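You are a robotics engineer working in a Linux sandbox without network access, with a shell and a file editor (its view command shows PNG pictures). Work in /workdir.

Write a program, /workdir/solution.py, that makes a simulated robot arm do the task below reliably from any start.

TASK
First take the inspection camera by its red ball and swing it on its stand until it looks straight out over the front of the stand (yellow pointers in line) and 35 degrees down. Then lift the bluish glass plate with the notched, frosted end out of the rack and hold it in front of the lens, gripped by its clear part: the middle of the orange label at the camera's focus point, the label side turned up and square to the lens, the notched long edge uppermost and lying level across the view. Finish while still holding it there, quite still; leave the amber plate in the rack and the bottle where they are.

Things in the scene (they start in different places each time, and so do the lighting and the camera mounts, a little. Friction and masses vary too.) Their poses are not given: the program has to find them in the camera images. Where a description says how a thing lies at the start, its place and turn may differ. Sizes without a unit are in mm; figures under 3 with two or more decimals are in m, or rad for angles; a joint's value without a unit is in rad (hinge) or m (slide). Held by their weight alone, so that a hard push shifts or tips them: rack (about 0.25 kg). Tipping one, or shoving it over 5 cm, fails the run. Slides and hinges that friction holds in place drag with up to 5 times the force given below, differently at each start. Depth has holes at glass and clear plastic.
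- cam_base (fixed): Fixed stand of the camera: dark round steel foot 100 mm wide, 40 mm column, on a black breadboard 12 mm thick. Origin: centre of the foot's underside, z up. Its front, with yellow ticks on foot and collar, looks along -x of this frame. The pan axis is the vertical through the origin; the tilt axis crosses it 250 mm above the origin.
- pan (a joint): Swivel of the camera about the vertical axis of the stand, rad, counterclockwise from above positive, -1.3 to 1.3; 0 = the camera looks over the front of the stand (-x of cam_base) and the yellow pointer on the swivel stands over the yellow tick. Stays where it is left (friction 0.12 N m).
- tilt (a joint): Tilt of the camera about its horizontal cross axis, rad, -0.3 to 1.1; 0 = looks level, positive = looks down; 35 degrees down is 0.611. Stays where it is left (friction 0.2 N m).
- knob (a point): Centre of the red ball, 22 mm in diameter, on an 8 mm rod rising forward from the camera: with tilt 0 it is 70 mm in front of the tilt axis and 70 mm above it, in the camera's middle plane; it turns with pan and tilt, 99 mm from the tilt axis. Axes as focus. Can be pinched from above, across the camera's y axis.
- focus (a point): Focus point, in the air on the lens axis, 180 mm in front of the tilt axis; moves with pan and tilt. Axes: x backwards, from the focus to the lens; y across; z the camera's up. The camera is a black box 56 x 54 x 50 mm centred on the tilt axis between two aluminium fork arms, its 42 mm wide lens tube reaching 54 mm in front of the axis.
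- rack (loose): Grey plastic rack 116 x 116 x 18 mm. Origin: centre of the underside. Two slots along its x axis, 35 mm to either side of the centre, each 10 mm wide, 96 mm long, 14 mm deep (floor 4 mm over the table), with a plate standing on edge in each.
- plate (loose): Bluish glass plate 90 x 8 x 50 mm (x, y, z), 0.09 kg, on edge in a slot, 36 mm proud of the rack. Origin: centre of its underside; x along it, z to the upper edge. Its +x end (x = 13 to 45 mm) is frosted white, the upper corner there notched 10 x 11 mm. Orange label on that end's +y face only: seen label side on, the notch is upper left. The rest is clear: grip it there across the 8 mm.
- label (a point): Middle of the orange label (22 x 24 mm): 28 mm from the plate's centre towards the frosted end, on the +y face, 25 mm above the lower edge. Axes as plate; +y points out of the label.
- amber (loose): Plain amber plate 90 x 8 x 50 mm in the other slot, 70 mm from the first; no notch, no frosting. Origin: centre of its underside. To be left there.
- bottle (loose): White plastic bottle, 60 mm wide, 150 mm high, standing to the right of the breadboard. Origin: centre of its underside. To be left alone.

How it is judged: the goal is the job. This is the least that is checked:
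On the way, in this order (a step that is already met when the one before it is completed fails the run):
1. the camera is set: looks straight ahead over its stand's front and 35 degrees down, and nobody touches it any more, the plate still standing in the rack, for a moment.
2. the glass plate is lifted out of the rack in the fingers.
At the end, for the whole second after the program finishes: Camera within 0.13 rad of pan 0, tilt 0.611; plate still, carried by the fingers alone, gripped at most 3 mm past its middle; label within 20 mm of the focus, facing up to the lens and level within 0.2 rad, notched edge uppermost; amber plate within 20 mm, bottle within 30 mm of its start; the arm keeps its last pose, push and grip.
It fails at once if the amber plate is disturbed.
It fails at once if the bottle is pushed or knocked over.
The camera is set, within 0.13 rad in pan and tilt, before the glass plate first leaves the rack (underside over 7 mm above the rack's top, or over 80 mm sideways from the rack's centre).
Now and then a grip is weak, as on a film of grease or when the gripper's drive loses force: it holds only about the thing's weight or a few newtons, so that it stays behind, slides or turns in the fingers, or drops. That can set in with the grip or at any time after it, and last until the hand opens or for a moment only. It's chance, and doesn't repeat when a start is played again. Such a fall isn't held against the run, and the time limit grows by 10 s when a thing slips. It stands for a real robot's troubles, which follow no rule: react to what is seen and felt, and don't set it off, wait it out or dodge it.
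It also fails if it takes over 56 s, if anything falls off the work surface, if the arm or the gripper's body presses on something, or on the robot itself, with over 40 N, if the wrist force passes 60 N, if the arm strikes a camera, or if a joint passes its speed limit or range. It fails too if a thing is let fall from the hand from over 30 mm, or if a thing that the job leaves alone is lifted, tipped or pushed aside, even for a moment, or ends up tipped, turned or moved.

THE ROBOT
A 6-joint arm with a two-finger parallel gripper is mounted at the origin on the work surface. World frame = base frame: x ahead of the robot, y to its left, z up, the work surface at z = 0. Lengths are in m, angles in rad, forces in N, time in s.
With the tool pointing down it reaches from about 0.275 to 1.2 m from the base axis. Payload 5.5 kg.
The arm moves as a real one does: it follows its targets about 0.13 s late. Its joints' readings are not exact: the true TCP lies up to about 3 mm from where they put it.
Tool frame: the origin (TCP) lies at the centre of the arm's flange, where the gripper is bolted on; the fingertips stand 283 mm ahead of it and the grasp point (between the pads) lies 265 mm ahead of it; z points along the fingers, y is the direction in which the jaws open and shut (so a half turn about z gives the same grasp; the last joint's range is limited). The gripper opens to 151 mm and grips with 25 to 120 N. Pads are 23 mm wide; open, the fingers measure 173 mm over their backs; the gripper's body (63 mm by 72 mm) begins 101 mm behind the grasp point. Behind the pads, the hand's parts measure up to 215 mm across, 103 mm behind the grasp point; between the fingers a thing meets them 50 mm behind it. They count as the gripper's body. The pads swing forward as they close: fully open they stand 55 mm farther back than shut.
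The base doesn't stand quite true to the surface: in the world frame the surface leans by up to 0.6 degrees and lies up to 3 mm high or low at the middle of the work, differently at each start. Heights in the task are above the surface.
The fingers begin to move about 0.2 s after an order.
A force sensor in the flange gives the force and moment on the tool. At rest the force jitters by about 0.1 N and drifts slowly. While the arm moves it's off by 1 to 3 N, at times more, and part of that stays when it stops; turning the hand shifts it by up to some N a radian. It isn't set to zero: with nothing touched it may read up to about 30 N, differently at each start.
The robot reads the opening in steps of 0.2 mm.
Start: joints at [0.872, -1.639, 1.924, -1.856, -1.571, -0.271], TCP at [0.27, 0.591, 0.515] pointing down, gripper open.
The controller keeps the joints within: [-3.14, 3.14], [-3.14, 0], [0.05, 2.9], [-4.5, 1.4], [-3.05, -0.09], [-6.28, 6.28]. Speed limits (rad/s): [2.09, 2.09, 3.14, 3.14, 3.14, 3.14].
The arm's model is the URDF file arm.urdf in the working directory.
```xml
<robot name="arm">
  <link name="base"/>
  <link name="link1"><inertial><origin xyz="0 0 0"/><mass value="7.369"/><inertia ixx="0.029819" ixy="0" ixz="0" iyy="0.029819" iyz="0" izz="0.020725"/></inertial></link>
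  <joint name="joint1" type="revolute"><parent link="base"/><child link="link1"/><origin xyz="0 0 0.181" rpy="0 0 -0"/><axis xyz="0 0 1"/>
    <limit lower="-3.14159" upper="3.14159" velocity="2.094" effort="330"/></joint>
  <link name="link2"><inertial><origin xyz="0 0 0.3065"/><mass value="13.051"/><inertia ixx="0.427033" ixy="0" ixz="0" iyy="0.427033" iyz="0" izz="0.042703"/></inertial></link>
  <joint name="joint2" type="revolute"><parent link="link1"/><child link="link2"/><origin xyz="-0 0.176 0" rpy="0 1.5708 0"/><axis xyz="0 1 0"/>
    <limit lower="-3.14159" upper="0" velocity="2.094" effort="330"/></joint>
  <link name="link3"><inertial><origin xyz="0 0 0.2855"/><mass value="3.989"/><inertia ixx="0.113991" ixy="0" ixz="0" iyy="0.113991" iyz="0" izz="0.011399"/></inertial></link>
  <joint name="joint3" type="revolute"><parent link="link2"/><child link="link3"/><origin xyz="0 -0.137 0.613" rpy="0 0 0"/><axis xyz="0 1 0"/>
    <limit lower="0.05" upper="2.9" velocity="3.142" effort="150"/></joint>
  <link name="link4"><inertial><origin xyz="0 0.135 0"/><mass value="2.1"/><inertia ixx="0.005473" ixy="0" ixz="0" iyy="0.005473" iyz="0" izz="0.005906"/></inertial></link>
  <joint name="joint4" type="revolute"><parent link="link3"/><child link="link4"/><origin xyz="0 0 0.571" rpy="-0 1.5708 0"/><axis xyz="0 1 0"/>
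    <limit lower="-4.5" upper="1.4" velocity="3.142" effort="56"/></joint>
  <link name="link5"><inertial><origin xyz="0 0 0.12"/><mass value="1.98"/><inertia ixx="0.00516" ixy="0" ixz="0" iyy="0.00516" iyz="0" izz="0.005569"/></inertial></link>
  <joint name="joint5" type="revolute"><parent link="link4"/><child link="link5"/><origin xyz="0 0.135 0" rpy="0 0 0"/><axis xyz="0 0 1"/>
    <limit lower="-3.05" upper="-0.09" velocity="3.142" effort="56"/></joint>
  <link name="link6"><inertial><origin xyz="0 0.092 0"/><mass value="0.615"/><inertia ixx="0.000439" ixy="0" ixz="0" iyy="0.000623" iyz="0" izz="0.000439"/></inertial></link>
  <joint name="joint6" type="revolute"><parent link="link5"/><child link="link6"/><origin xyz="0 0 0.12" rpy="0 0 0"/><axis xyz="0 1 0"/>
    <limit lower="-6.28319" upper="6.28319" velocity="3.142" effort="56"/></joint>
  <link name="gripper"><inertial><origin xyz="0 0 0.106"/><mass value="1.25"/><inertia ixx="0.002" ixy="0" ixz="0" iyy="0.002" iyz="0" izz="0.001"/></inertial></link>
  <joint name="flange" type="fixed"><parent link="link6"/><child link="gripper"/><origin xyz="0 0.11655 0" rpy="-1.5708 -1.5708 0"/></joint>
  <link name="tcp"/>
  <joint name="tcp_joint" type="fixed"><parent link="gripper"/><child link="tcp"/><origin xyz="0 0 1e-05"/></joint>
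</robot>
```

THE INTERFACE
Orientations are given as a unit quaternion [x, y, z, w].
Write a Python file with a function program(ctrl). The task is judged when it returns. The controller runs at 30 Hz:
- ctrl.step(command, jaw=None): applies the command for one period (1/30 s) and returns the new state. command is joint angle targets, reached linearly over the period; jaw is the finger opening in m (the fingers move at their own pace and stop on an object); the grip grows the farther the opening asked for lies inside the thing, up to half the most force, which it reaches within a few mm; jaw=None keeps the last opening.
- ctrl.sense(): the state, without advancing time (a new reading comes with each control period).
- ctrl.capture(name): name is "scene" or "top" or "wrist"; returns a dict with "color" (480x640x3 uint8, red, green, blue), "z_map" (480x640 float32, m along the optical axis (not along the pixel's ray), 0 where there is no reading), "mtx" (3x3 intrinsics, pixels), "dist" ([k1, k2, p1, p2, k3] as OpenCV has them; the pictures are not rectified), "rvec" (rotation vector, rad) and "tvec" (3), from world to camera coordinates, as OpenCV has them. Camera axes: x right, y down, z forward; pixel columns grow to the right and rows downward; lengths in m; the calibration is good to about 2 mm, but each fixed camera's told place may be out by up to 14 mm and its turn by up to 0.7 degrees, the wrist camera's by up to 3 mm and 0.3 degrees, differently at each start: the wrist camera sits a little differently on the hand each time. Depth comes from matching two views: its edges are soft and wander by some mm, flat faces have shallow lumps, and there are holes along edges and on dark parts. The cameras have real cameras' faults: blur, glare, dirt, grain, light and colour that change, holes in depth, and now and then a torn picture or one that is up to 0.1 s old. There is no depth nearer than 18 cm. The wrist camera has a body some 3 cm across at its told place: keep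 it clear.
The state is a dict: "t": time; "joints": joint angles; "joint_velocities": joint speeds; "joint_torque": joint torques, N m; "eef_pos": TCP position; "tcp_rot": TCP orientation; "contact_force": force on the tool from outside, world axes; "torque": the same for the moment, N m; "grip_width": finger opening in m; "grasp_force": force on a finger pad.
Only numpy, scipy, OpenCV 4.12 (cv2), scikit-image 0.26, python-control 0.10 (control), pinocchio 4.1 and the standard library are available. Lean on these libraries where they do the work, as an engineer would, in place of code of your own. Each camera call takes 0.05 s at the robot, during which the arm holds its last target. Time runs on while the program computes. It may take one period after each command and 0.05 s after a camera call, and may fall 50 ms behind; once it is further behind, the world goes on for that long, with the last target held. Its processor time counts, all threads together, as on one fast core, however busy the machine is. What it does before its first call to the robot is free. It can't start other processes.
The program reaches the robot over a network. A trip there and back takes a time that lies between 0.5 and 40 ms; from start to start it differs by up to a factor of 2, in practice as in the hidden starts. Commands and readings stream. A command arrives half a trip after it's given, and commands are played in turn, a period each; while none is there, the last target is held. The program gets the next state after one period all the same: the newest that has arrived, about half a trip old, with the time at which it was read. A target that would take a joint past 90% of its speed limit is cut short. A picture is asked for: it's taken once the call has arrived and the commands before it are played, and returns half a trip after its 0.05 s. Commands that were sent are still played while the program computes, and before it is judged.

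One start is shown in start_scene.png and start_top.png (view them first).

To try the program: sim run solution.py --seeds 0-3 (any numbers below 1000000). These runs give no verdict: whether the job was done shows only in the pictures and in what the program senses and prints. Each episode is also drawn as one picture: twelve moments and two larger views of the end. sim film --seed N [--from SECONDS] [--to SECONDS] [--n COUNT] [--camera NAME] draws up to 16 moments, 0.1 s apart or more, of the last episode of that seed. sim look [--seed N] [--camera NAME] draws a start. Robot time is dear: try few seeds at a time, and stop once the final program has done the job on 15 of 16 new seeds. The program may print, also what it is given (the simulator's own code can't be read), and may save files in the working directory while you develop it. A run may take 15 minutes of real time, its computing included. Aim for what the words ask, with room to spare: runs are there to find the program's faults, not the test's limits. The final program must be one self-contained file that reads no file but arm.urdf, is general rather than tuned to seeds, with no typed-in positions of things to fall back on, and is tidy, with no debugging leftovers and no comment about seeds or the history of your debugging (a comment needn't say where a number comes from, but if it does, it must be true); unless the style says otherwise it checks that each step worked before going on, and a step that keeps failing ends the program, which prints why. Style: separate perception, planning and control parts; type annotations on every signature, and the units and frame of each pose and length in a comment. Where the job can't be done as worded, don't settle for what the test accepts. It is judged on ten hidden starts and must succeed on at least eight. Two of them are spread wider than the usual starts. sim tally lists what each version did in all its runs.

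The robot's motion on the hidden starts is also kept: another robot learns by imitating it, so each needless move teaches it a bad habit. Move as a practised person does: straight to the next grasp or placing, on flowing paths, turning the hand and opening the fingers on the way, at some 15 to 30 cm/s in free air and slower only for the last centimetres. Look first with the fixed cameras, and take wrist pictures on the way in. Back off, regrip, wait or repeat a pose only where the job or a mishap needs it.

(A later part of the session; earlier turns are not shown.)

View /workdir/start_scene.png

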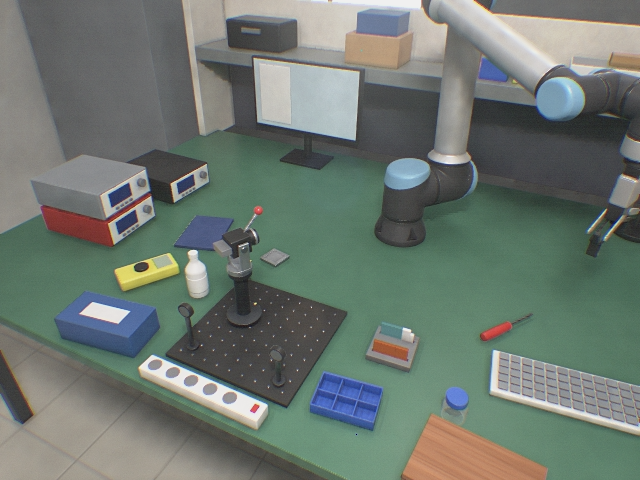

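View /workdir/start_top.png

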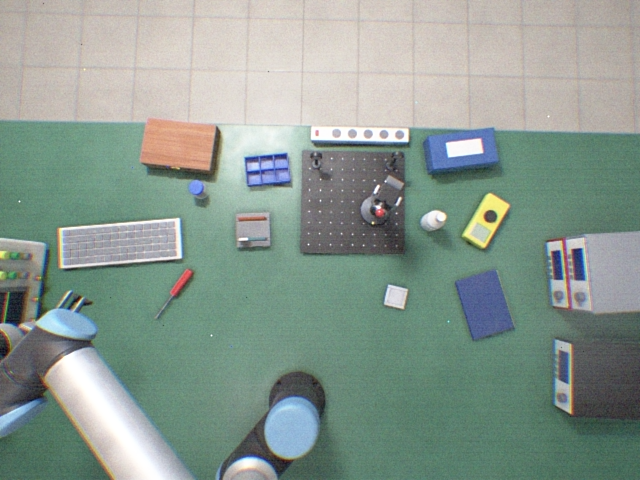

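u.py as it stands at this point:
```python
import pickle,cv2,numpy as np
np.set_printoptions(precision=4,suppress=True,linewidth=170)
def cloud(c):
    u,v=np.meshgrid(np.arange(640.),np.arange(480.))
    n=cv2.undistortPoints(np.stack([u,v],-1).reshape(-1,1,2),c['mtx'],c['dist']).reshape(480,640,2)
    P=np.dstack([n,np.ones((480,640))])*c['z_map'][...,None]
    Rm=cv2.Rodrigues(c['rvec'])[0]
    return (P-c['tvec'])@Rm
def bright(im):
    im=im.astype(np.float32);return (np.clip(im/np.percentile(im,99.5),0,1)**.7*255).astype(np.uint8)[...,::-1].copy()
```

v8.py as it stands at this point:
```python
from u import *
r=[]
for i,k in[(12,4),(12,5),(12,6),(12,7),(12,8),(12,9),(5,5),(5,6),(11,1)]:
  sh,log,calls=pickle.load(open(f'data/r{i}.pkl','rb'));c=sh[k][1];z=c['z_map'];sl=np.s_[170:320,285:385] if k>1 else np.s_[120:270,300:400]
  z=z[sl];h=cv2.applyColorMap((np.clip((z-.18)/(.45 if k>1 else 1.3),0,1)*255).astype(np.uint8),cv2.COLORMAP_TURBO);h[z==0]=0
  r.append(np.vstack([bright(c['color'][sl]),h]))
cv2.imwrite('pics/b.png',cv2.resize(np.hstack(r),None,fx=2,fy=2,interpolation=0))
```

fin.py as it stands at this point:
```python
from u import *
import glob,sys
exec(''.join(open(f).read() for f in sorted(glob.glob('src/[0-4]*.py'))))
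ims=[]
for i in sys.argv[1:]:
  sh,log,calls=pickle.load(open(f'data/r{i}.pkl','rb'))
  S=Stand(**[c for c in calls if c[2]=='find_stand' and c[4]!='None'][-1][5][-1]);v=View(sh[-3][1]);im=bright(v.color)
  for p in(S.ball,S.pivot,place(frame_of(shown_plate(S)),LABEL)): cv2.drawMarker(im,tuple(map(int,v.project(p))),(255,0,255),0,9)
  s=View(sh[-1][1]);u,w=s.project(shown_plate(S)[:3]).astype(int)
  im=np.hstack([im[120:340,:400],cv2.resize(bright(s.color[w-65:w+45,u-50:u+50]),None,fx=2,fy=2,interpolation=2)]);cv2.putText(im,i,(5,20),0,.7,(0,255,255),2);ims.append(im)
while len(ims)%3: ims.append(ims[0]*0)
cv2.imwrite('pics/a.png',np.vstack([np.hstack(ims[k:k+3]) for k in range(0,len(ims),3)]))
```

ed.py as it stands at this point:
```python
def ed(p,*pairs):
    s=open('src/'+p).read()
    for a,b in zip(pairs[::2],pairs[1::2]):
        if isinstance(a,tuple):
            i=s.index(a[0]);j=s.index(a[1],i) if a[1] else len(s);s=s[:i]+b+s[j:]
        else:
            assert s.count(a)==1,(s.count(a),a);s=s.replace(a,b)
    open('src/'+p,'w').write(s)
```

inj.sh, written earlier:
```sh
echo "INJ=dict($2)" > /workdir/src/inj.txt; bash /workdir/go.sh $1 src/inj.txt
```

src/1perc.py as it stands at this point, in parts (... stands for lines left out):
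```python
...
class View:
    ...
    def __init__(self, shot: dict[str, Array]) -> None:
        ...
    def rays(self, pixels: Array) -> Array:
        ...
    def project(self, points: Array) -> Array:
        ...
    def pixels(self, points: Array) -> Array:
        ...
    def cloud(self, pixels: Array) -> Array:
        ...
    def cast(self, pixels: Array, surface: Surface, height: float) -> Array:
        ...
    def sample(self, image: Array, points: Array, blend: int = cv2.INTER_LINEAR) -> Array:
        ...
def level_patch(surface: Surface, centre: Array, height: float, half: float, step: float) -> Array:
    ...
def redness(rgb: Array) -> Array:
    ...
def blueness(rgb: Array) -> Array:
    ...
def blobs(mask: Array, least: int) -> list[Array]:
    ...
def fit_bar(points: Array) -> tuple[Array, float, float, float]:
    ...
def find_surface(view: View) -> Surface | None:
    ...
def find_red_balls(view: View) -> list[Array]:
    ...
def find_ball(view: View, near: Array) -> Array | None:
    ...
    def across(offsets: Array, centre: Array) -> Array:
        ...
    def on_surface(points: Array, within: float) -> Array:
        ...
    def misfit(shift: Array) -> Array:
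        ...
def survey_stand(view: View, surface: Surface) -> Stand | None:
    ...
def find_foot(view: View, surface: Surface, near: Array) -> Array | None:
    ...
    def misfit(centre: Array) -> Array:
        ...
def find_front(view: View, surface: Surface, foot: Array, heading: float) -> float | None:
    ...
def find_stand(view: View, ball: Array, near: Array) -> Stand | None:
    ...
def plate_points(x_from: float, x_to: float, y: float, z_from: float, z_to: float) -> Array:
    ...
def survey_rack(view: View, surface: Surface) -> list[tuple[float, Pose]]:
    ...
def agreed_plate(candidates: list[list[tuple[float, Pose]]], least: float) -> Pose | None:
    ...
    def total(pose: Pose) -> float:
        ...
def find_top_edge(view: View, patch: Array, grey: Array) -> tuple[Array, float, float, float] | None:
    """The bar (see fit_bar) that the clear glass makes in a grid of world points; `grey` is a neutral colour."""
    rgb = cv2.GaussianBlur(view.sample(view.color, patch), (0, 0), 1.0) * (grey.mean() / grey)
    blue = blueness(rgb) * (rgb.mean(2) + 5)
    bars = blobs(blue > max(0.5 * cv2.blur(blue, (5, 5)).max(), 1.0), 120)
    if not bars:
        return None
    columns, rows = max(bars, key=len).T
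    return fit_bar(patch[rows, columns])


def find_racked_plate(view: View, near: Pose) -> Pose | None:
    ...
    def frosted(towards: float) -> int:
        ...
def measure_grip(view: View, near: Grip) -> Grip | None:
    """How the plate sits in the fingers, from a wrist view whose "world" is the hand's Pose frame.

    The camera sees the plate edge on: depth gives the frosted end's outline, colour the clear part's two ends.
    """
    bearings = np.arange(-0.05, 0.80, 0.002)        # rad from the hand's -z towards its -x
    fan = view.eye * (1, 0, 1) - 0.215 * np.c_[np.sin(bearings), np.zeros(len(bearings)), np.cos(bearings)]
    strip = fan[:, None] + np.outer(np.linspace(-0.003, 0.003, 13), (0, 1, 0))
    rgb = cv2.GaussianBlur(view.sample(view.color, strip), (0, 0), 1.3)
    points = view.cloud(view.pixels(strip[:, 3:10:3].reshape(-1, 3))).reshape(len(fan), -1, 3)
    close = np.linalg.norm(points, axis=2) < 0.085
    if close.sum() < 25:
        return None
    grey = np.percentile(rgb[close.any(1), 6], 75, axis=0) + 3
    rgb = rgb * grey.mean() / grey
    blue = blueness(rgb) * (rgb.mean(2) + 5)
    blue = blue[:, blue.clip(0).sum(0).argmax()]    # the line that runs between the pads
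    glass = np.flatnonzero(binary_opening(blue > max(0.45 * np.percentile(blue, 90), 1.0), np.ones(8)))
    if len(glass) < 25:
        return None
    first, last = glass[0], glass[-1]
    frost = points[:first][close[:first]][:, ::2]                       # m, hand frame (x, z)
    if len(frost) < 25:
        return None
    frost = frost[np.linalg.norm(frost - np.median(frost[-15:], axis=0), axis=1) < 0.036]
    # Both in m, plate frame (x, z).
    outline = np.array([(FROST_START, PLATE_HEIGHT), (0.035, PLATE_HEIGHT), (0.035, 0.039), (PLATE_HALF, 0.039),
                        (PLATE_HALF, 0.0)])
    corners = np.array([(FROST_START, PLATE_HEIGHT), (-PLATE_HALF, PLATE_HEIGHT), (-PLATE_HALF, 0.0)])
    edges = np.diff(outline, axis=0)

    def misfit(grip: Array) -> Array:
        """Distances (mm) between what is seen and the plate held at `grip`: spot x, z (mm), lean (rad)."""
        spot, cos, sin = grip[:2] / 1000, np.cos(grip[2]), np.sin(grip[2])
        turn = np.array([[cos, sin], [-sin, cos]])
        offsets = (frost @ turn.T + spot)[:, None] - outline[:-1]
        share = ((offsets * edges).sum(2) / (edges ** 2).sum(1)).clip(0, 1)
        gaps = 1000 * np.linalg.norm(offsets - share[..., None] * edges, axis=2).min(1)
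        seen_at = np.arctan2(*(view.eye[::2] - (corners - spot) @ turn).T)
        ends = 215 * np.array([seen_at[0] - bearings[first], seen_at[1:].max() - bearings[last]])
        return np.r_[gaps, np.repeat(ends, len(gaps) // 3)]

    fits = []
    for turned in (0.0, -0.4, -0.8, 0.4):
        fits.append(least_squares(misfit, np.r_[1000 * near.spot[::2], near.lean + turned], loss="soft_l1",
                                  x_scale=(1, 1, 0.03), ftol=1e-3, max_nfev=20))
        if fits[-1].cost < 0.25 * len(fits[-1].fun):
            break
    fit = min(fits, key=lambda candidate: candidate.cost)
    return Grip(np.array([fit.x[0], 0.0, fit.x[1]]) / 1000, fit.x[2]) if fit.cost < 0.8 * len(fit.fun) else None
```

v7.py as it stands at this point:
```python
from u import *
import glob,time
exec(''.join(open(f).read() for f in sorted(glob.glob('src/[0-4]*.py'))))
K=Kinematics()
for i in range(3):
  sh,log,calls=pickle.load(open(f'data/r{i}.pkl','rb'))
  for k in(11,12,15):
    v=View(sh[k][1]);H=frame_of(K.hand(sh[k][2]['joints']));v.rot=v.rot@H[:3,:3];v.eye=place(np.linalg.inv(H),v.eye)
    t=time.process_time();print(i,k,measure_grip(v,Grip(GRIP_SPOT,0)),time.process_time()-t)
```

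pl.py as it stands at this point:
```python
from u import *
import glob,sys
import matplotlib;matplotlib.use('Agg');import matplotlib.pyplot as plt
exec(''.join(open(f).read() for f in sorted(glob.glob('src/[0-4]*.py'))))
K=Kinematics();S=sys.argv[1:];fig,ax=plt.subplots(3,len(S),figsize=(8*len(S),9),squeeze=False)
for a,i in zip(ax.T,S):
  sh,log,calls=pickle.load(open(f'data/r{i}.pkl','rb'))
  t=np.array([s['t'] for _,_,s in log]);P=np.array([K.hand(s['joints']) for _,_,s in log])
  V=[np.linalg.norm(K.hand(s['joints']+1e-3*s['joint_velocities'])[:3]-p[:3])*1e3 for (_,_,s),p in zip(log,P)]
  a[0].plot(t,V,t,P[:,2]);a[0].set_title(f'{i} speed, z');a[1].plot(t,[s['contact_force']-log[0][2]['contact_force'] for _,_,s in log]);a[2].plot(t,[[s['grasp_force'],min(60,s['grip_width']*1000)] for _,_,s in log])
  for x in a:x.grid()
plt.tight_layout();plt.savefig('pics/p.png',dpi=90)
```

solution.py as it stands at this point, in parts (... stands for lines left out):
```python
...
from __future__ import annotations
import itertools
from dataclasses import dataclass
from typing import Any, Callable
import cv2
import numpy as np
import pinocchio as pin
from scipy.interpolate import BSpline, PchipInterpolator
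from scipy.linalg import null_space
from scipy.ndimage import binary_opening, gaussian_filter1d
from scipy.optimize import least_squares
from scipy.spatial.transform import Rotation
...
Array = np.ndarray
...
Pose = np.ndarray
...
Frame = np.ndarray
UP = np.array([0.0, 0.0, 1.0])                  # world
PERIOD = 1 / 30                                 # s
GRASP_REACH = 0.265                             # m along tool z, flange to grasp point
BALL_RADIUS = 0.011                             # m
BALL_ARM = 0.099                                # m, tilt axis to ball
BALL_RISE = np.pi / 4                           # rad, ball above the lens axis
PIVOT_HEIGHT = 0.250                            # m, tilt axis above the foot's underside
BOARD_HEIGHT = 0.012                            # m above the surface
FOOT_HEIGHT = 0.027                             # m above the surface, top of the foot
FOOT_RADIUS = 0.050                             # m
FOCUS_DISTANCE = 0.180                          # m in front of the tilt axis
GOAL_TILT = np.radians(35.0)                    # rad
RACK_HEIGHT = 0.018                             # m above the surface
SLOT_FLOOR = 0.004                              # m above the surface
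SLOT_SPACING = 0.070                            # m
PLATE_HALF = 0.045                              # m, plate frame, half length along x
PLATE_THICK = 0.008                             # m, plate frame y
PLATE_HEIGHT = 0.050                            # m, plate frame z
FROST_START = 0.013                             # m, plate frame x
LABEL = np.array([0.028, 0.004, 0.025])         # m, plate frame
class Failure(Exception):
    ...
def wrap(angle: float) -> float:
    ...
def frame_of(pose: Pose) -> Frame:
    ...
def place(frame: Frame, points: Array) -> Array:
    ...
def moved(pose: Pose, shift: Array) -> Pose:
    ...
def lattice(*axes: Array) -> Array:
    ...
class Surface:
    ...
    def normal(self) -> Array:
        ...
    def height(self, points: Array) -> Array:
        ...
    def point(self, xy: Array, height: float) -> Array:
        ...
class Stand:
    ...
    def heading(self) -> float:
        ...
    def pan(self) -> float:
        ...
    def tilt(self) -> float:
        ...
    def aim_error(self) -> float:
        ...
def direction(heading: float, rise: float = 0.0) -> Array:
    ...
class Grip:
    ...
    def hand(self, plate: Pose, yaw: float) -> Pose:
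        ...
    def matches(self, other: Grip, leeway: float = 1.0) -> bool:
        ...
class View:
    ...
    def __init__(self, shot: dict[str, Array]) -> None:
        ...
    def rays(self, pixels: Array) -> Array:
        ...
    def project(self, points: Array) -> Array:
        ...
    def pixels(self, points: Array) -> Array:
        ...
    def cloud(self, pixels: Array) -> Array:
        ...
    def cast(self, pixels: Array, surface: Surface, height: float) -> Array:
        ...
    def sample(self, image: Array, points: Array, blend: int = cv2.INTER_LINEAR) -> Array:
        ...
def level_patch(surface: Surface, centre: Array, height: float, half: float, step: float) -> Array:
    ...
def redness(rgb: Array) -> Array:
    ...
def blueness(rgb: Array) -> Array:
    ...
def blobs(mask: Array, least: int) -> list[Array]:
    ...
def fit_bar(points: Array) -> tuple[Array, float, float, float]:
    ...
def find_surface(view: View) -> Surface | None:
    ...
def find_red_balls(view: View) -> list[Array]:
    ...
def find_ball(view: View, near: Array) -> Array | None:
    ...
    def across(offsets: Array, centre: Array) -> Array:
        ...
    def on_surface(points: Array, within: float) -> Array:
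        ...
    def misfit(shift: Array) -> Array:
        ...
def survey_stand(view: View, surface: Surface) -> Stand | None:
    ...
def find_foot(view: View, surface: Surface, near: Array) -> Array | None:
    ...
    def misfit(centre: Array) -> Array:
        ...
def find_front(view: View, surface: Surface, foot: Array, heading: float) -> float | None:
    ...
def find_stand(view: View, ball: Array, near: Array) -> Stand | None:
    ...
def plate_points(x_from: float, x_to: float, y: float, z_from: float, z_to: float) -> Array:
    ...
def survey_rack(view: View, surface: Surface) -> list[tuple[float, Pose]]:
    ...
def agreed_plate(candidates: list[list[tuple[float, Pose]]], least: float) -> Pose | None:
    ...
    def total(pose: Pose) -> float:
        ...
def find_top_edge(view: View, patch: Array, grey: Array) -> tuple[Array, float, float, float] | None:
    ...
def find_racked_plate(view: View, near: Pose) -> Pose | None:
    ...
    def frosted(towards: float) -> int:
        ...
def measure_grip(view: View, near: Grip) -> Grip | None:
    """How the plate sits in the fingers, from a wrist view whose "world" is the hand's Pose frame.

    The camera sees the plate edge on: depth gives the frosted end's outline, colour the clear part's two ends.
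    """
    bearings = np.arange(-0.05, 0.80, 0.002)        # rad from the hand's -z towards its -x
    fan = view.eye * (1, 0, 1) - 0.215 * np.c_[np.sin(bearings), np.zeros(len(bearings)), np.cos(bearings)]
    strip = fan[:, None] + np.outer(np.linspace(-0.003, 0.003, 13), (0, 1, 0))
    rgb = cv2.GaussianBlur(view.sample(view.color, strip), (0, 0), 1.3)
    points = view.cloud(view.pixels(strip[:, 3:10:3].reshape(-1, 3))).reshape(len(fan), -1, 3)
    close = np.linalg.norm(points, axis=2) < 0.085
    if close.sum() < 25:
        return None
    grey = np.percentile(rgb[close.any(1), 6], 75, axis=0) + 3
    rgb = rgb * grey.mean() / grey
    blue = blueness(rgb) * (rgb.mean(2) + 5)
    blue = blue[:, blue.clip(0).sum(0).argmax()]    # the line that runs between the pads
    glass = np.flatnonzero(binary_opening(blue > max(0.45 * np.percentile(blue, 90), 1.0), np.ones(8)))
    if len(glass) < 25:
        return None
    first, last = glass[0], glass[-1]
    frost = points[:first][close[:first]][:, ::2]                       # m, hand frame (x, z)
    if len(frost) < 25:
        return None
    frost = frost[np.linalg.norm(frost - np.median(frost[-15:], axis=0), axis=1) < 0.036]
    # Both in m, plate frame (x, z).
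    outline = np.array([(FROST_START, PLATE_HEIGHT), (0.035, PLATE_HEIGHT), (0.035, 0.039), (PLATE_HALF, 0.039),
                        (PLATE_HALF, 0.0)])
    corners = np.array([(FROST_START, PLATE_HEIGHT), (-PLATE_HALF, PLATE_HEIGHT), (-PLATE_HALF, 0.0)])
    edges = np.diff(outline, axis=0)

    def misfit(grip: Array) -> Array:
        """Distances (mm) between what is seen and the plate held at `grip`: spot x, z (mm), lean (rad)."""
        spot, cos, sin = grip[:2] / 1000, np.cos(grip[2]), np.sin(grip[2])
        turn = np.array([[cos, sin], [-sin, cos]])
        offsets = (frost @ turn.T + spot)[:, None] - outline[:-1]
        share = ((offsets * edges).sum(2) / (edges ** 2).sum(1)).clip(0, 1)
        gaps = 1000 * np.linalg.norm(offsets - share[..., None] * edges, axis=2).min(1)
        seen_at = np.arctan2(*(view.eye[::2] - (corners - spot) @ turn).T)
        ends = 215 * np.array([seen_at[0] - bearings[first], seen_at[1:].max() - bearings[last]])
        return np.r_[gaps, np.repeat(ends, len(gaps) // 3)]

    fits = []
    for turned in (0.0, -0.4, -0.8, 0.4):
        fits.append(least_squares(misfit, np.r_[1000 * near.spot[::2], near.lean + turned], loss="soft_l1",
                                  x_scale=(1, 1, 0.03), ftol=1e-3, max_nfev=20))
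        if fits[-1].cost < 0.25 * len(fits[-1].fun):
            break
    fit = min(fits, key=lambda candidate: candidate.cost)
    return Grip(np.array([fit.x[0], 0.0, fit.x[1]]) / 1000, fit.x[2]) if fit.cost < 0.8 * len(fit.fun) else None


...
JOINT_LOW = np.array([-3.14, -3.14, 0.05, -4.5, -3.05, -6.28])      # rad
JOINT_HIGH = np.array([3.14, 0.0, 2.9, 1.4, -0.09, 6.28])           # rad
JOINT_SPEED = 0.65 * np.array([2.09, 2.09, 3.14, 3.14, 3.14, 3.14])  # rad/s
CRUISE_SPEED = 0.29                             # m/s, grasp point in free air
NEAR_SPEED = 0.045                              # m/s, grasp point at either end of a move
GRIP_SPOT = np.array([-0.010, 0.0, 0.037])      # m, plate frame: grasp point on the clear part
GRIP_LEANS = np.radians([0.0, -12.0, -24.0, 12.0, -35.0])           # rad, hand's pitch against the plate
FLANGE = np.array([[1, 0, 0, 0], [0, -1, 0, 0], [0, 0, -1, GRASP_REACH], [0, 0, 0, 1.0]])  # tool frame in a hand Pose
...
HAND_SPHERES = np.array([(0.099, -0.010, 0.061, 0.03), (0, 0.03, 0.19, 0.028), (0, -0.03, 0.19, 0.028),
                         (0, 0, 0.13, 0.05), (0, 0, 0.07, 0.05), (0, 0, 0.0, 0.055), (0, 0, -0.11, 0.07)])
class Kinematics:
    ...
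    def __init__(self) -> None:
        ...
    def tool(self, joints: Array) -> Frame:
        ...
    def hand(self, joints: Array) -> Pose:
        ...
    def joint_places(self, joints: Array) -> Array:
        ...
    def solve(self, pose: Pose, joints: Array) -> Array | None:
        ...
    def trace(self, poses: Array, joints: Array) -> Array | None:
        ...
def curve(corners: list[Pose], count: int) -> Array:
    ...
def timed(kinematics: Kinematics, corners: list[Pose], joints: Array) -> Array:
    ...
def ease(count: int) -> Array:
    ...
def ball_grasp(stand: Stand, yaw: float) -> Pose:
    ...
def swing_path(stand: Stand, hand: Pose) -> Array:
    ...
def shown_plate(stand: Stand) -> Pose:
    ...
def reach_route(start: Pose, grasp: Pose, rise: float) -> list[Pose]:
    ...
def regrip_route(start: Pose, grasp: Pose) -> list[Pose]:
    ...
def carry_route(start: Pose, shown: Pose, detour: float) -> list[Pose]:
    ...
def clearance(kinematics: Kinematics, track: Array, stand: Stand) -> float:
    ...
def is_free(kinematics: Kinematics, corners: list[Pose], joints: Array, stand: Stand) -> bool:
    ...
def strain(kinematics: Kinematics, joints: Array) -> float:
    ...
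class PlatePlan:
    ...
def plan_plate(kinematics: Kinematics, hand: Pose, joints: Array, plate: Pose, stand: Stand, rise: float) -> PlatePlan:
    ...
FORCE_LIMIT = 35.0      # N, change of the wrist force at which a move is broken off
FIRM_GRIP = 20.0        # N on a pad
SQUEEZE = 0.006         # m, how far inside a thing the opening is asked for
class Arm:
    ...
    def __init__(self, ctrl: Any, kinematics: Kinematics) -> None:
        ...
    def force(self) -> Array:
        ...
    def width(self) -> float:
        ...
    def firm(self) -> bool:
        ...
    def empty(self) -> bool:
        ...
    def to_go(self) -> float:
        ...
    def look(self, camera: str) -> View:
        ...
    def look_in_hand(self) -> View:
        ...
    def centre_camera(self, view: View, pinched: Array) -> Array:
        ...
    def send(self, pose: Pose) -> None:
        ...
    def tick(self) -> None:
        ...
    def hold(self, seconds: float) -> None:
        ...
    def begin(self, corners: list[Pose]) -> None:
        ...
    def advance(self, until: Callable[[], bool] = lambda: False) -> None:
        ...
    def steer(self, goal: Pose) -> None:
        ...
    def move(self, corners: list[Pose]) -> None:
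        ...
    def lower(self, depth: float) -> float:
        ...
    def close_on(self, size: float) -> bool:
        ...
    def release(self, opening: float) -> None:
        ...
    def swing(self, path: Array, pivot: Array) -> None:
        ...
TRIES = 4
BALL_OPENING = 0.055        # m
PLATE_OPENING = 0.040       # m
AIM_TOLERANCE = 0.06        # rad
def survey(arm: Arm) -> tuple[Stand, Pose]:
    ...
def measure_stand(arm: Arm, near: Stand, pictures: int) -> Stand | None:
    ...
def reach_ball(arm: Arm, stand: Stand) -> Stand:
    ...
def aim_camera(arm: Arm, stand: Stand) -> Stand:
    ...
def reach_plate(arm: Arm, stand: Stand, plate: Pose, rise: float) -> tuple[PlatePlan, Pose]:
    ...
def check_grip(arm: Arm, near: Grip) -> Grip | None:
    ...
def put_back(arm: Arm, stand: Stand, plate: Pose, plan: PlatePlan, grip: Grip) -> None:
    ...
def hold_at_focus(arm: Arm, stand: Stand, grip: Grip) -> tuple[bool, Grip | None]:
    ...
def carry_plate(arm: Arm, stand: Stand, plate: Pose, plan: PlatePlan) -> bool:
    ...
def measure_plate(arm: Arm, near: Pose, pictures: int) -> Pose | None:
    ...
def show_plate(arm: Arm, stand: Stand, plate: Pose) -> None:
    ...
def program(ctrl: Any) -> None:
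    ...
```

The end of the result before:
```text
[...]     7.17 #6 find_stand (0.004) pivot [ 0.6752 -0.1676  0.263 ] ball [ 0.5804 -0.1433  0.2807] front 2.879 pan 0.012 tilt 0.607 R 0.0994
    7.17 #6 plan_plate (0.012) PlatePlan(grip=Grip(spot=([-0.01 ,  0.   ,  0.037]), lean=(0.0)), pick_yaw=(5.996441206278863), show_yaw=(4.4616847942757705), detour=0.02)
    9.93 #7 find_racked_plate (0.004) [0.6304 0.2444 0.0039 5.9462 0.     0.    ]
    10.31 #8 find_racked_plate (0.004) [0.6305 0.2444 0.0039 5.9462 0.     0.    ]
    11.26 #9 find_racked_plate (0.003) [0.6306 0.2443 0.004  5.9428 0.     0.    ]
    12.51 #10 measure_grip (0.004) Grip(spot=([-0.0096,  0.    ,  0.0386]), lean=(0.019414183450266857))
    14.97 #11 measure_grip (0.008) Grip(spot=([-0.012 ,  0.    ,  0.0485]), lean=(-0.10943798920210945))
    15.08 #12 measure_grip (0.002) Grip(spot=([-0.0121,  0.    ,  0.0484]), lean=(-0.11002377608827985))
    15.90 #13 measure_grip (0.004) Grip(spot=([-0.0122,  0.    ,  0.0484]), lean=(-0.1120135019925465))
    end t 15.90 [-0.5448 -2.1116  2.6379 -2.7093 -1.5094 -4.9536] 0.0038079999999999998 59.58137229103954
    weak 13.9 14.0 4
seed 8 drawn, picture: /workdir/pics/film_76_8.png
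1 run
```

```bash
cd /workdir; cp data/r1.pkl data/turn1.pkl; cat > v8.py <<'E'
from u import *
r=[]
for i,k in[(1,10),(1,11),(1,12),(1,13),(1,14),(1,18),(8,11),(8,13)]:
  sh,log,calls=pickle.load(open(f'data/r{i}.pkl','rb'));c=sh[k][1];z=c['z_map'];sl=np.s_[140:370,285:385]
  z=z[sl];h=cv2.applyColorMap((np.clip((z-.18)/.15,0,1)*255).astype(np.uint8),cv2.COLORMAP_TURBO);h[z==0]=0
  r.append(np.vstack([bright(c['color'][sl]),h]))
cv2.imwrite('pics/b.png',cv2.resize(np.hstack(r),None,fx=2,fy=2,interpolation=0))
E
python3 v8.py; python3 fin.py 5 6 8
```

View /workdir/pics/b.png

View /workdir/pics/a.png

View /workdir/pics/film_75_1.png

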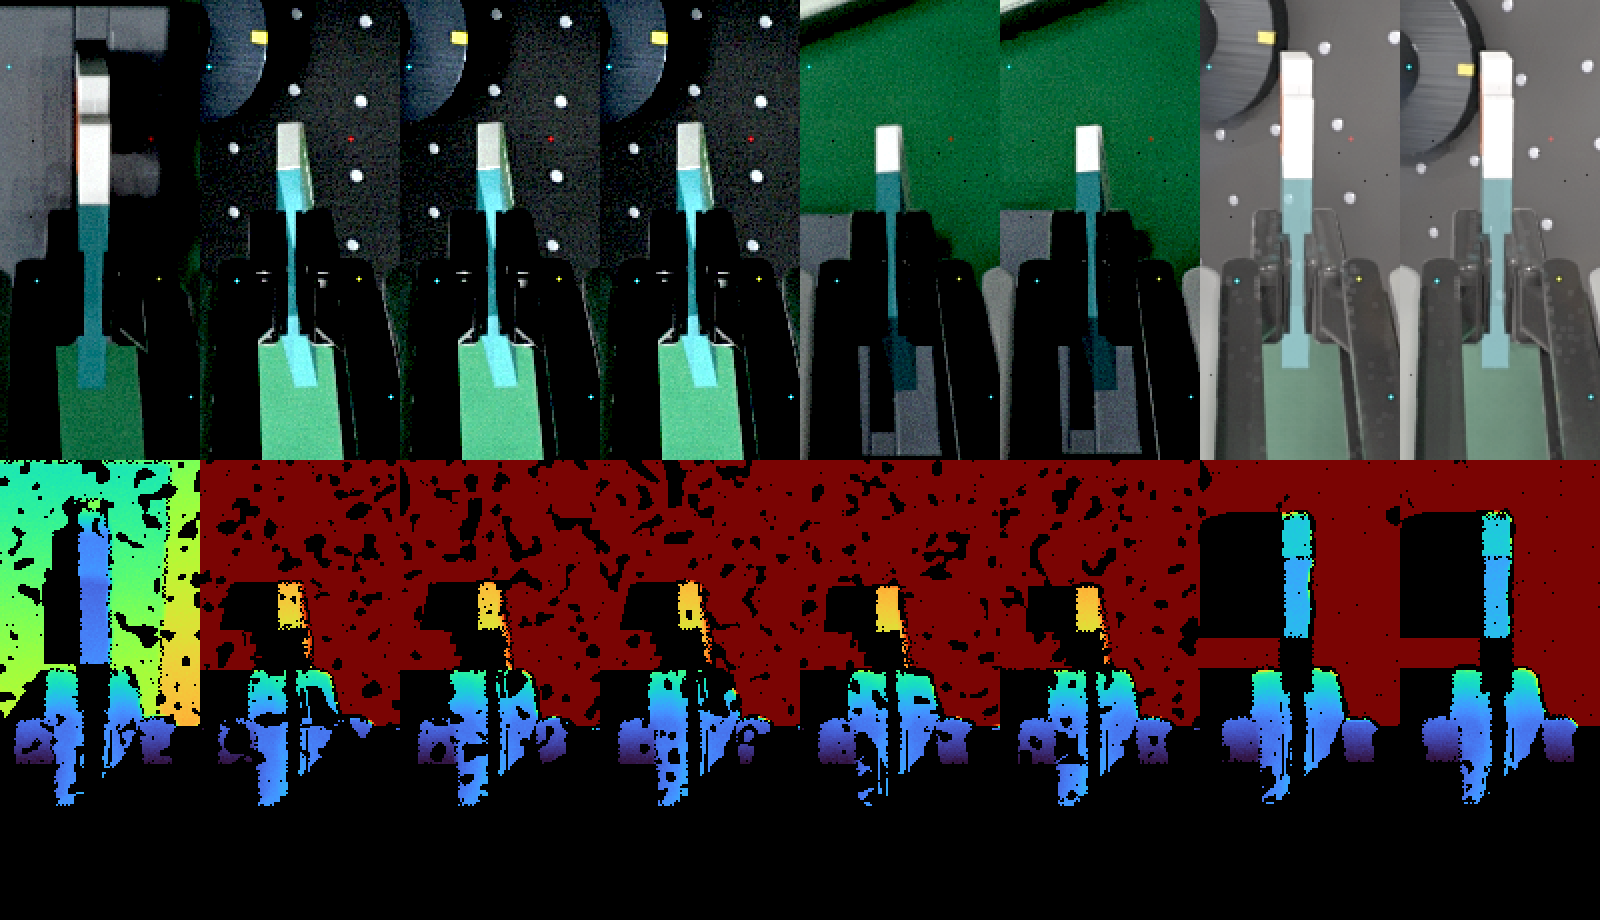

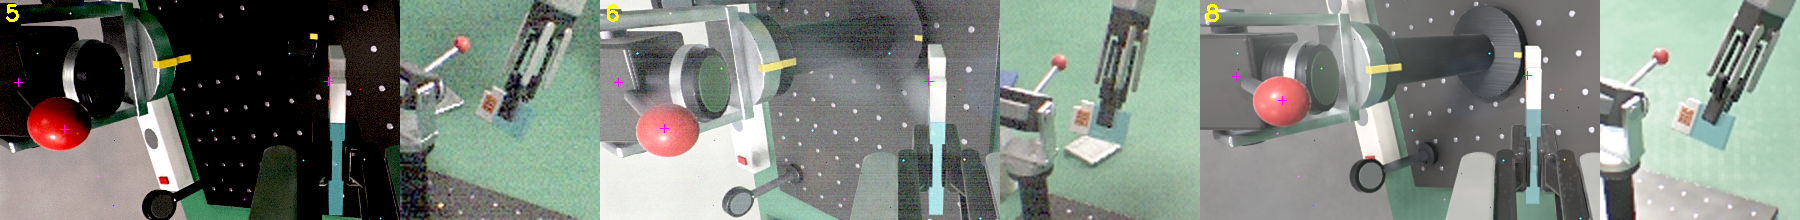

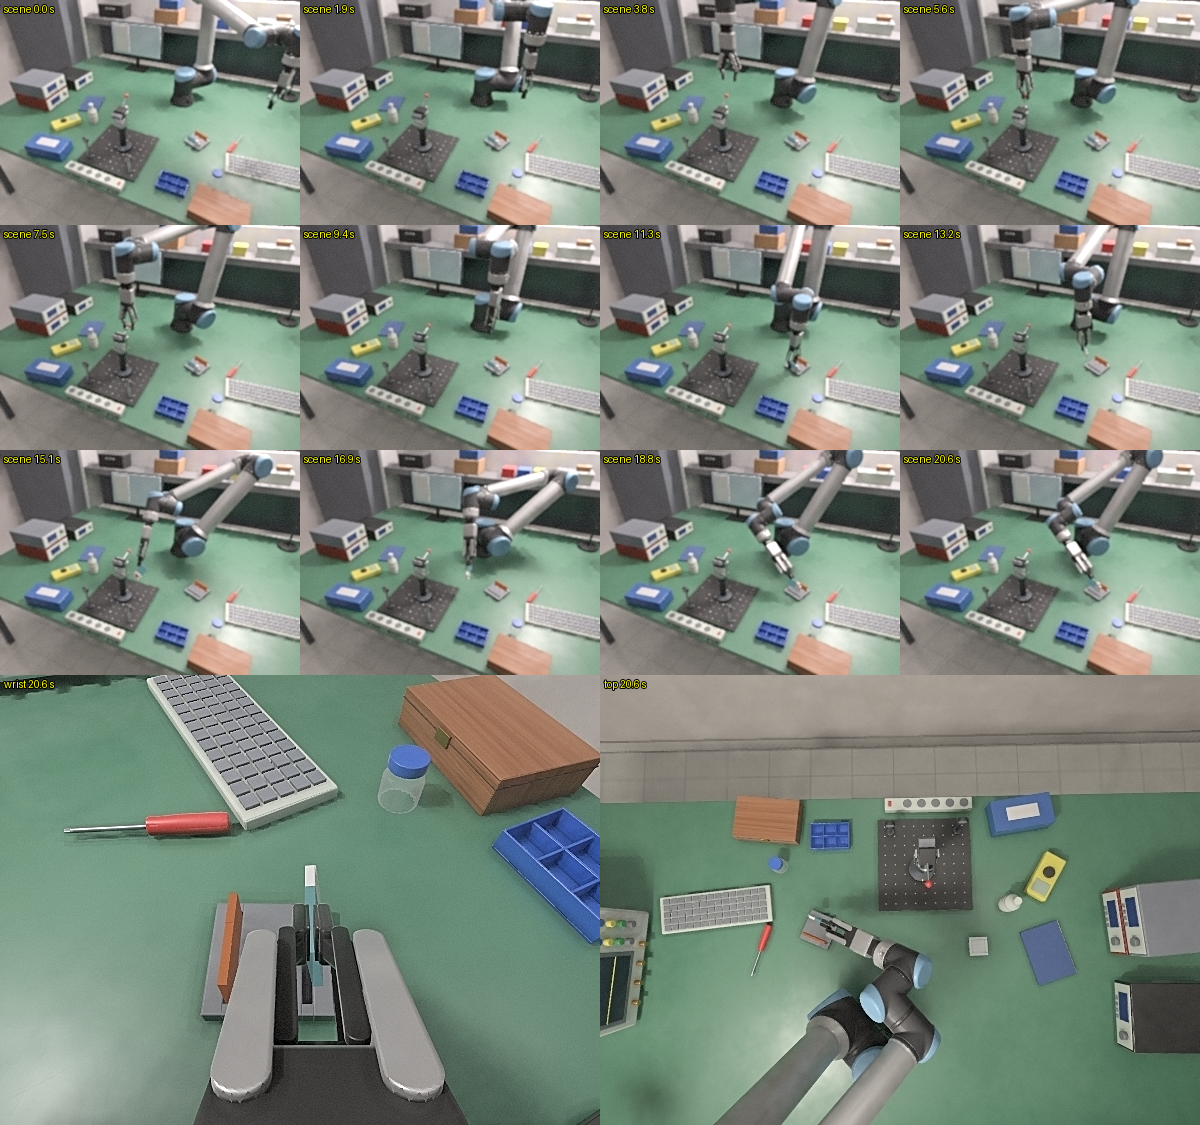

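```bash
cd /workdir; python3 - <<'E'
from ed import ed
ed('1perc.py','''    blue = blueness(rgb) * (rgb.mean(2) + 5)
    blue = blue[:, blue.clip(0).sum(0).argmax()]    # the line that runs between the pads
''','''    blue = (blueness(rgb) * np.sqrt(rgb.mean(2) + 5)).max(1)
''','np.percentile(blue, 90), 1.0)','np.percentile(blue, 88), 0.3)')
E
cat > v7.py <<'E'
from u import *
import glob,time
exec(''.join(open(f).read() for f in sorted(glob.glob('src/[0-4]*.py'))))
K=Kinematics()
for f in sorted(glob.glob('data/r[0-9]*.pkl')):
  sh,log,calls=pickle.load(open(f,'rb'));o=[]
  w=View(sh[0][1]);H=frame_of(K.hand(sh[0][2]['joints']))
  for c in calls:
    if c[2]!='measure_grip':continue
    v=View(sh[c[1]][1]);v.rot=w.rot@H[:3,:3];v.eye=place(np.linalg.inv(H),w.eye)
    g=measure_grip(v,Grip(**c[5][0]));o.append('None' if g is None else '%.1f %.1f %.2f'%(g.spot[0]*1e3,g.spot[2]*1e3,g.lean))
  print(f,*o,sep=' | ')
E
python3 v7.py; bash inj.sh 3 "at=.002,t0=1.0,dur=.1,jaw=.0081"; bash inj.sh 9 "at=.002,t0=1.8,dur=.13,jaw=.0082"
```

```text
data/r0.pkl | -10.0 38.2 0.01 | -10.0 38.2 0.01 | -10.0 38.1 0.01
data/r1.pkl | None | None | None | None | None | None | None | None | None | None | None | None
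data/r10.pkl | -9.6 38.7 0.01 | -9.8 38.4 0.01
data/r107.pkl | -8.8 38.6 0.03 | None
data/r11.pkl | -9.8 38.8 0.03 | -9.8 38.3 0.02
data/r110.pkl | -9.7 38.0 -0.00 | -9.5 38.1 0.01
data/r112.pkl | -10.0 38.1 0.01 | -9.9 37.8 0.01
data/r118.pkl | -8.7 38.0 -0.01 | -8.7 38.0 -0.01
data/r12.pkl | -8.8 46.2 -0.00 | -9.0 56.6 0.00 | -8.6 59.2 -0.00 | -8.7 59.1 -0.00 | -8.9 37.6 -0.00 | -9.2 37.3 -0.01
data/r120.pkl | None | -9.6 38.5 0.02
data/r127.pkl | -9.3 38.7 0.03 | -9.6 38.5 0.02
data/r13.pkl | -11.6 40.0 -0.19 | -11.9 39.6 -0.20
data/r2.pkl | -10.4 41.1 -0.16 | -10.6 41.4 -0.16 | -10.7 39.9 -0.19
data/r3.pkl | -11.5 39.6 -0.19 | -11.2 40.0 -0.18 | -11.5 39.5 -0.19
data/r4.pkl | -9.2 37.8 0.01 | -9.2 37.9 0.01
data/r5.pkl | -9.2 38.3 0.02 | -9.1 37.9 0.01
data/r6.pkl | -9.9 37.8 0.00 | -9.8 37.3 -0.01
data/r7.pkl | -9.9 37.9 0.00 | None
data/r8.pkl | -9.5 38.8 0.02 | -11.9 48.7 -0.11 | None | -12.0 48.6 -0.11
data/r9.pkl | -10.4 37.8 0.00 | -10.3 37.8 0.00
seed 3: ran (17.17 s, 0.17 s of it while the program computed)
  peaks (forces smoothed over 0.04 s; joint_speed as a share of its limit): {'wrist_N': 14.61, 'joint_speed': 0.67}
  printed:
    the plate has moved in the fingers: bringing the label back to the focus
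    done: the label is held at the focus
    5.55 #5 find_stand (0.004) pivot [ 0.649  -0.0973  0.2617] ball [ 0.5651 -0.1181  0.3112] front 2.918 pan 0.467 tilt 0.265 R 0.0996
    7.27 #6 find_stand (0.008) pivot [ 0.648  -0.0981  0.2619] ball [ 0.5523 -0.0765  0.2798] front 2.912 pan 0.007 tilt 0.605 R 0.0997
    7.27 #6 plan_plate (0.020) PlatePlan(grip=Grip(spot=([-0.0117,  0.    ,  0.0387]), lean=(-0.20943951023931956)), pick_yaw=(-0.1099887420918515), show_yaw=(-1.7935342493501638), detour=0.02)
    9.95 #7 find_racked_plate (0.002) [0.534  0.1289 0.0028 6.1427 0.     0.    ]
    10.33 #8 find_racked_plate (0.002) [0.5339 0.1286 0.0029 6.1433 0.     0.    ]
    11.28 #9 find_racked_plate (0.004) [0.5338 0.1281 0.0032 6.1438 0.     0.    ]
    12.53 #10 measure_grip (0.005) Grip(spot=([-0.0115,  0.    ,  0.0394]), lean=(-0.19861022071388862))
    14.52 #11 measure_grip (0.004) Grip(spot=([-0.0118,  0.    ,  0.0526]), lean=(-0.22146078350517062))
    14.62 #12 measure_grip (0.002) Grip(spot=([-0.0118,  0.    ,  0.0526]), lean=(-0.2197235486876663))
    15.47 #13 measure_grip (0.002) Grip(spot=([-0.0117,  0.    ,  0.0529]), lean=(-0.21847182035658377))
    end t 15.47 [-0.2363 -2.1202  2.645  -2.7025 -1.7826  1.5594] 0.0038079999999999998 55.513019213645975
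    weak 13.12 13.18 3
seed 3 drawn, picture: /workdir/pics/film_77_3.png
1 run
seed 9: ran (18.87 s, 0.13 s of it while the program computed)
  peaks (forces smoothed over 0.04 s; joint_speed as a share of its limit): {'wrist_N': 15.37, 'joint_speed': 0.48}
  printed:
    the plate has moved in the fingers: bringing the label back to the focus
    done: the label is held at the focus
    5.97 #5 find_stand (0.004) pivot [ 0.6403 -0.2406  0.2622] ball [ 0.5599 -0.2693  0.3117] front 3.100 pan 0.385 tilt 0.260 R 0.0987
    7.61 #6 find_stand (0.004) pivot [ 0.6401 -0.2408  0.2622] ball [ 0.5425 -0.2382  0.2803] front 3.104 pan 0.011 tilt 0.602 R 0.0993
    7.61 #6 plan_plate (0.012) PlatePlan(grip=Grip(spot=([-0.01 ,  0.   ,  0.037]), lean=(0.0)), pick_yaw=(5.841399447014438), show_yaw=(4.685443400578194), detour=0.02)
    10.47 #7 find_racked_plate (0.003) [0.4913 0.2963 0.0028 5.8769 0.     0.    ]
    10.86 #8 find_racked_plate (0.004) [0.4906 0.2961 0.0028 5.875  0.     0.    ]
    11.82 #9 find_racked_plate (0.001) [0.4892 0.2962 0.003  5.8777 0.     0.    ]
    13.08 #10 measure_grip (0.006) Grip(spot=([-0.0105,  0.    ,  0.0381]), lean=(0.014052549485588865))
    16.01 #11 measure_grip (0.005) Grip(spot=([-0.0142,  0.    ,  0.0591]), lean=(-0.14227044331497743))
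    16.13 #12 measure_grip (0.004) Grip(spot=([-0.0142,  0.    ,  0.0595]), lean=(-0.13325933057187495))
    17.12 #13 measure_grip (0.017) Grip(spot=([-0.014 ,  0.    ,  0.0595]), lean=(-0.13113851015917752))
    end t 17.12 [-1.1306 -2.3153  2.6425 -2.3236 -1.1126 -5.6745] 0.003584 46.64618263906959
    weak 14.47 14.61 5
seed 9 drawn, picture: /workdir/pics/film_78_9.png
1 run
```

```bash
cd /workdir; python3 - <<'E'
from ed import ed
ed('1perc.py',('    blue = (blueness(rgb) * np.sqrt','    frost = points[:first]'),'''    blue = blueness(rgb) * (rgb.mean(2) + 5) ** 0.7
    ends = lattice(np.arange(-4, 17, 2), np.arange(-4, 17, 2))
    lines = np.take_along_axis(blue, np.linspace(*ends.T, len(fan)).round().astype(int).clip(0, 12), axis=1)
    blue = lines[:, lines.clip(0).sum(0).argmax()]      # the line along the glass, between the pads
    level = 0.4 * gaussian_filter1d(blue, 8).max()
    tally = np.cumsum(np.clip(blue - level, -0.5 * level, level))
    last = int((tally - np.minimum.accumulate(tally)).argmax())
    first = int(tally[:last + 1].argmin()) + 1
    if level < 0.2 or last - first < 25:
        return None
''')
E
python3 v7.py
```

```text
data/r0.pkl | -10.0 38.2 0.01 | -10.0 38.2 0.01 | -10.0 38.1 0.01
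data/r1.pkl | None | None | None | None | None | None | None | None | None | None | None | None
data/r10.pkl | -9.6 38.7 0.01 | -9.8 38.4 0.01
data/r107.pkl | -8.8 38.2 0.01 | -9.0 37.6 -0.00
data/r11.pkl | -9.8 38.8 0.03 | -9.8 38.3 0.02
data/r110.pkl | -9.7 38.0 -0.00 | -9.5 38.1 0.01
data/r112.pkl | -10.0 38.1 0.01 | -10.0 38.2 0.02
data/r118.pkl | -8.7 38.0 -0.01 | -8.7 38.0 -0.01
data/r12.pkl | -8.8 46.2 -0.00 | -9.0 56.6 0.00 | -8.9 59.3 0.00 | -8.7 59.1 -0.00 | -8.9 37.6 -0.00 | -9.0 37.9 0.01
data/r120.pkl | -9.9 38.7 0.02 | -9.6 38.5 0.02
data/r127.pkl | -9.3 38.7 0.03 | -9.6 38.5 0.02
data/r13.pkl | -11.6 40.0 -0.19 | -11.9 39.6 -0.20
data/r2.pkl | -10.4 41.1 -0.16 | -10.5 40.9 -0.17 | -10.7 39.9 -0.19
data/r3.pkl | -11.5 39.6 -0.19 | -11.6 52.8 -0.22 | -11.5 53.2 -0.21 | -11.6 52.6 -0.23
data/r4.pkl | -9.2 37.8 0.01 | -9.2 37.9 0.01
data/r5.pkl | -9.5 38.1 0.01 | -9.4 37.6 -0.00
data/r6.pkl | -10.0 38.2 0.01 | -9.9 37.7 0.00
data/r7.pkl | -9.9 37.9 0.00 | -9.9 38.3 0.01
data/r8.pkl | -9.5 38.8 0.02 | -11.9 48.7 -0.11 | None | -12.0 48.6 -0.11
data/r9.pkl | -10.4 38.3 0.02 | -14.0 59.7 -0.13 | -14.1 59.6 -0.13 | -13.9 59.8 -0.12
```

```bash
cd /workdir; cat > v10.py <<'E'
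from u import *
import glob,time
import matplotlib;matplotlib.use('Agg');import matplotlib.pyplot as plt
exec(''.join(open(f).read() for f in sorted(glob.glob('src/[0-4]*.py'))).replace("    return Grip(np.array([fit","    L.update(locals())\n    return Grip(np.array([fit").replace("    if level < 0.2","    L.update(locals())\n    if level < 0.2"))
K=Kinematics();fig,ax=plt.subplots(2,4,figsize=(18,8))
for a,(i,k) in zip(ax.T,[(1,10),(1,12),(1,15),(8,12)]):
    sh,log,calls=pickle.load(open(f'data/r{i}.pkl','rb'));L={}
    w=View(sh[0][1]);H=frame_of(K.hand(sh[0][2]['joints']))
    v=View(sh[k][1]);v.rot=w.rot@H[:3,:3];v.eye=place(np.linalg.inv(H),w.eye)
    g=measure_grip(v,Grip(GRIP_SPOT,0));a[0].plot(L['blue']);a[0].axhline(L['level']);a[0].set_title(str((L['first'],L['last'],L['grey'])))
    if 'fit' in L: a[1].plot(*L['frost'].T,'.');a[1].axis('equal');print(L['fit'].x,L['fit'].cost/len(L['fit'].fun))
plt.savefig('pics/p.png',dpi=80)
E
python3 v10.py
```

View /workdir/pics/p.png

```text
[-9.5122 38.2472  0.0041] 1.495416893584705
[-14.9331  46.1303  -0.8454] 2.4332609174502666
[-11.9002  48.7924  -0.11  ] 0.9896105206352697
```

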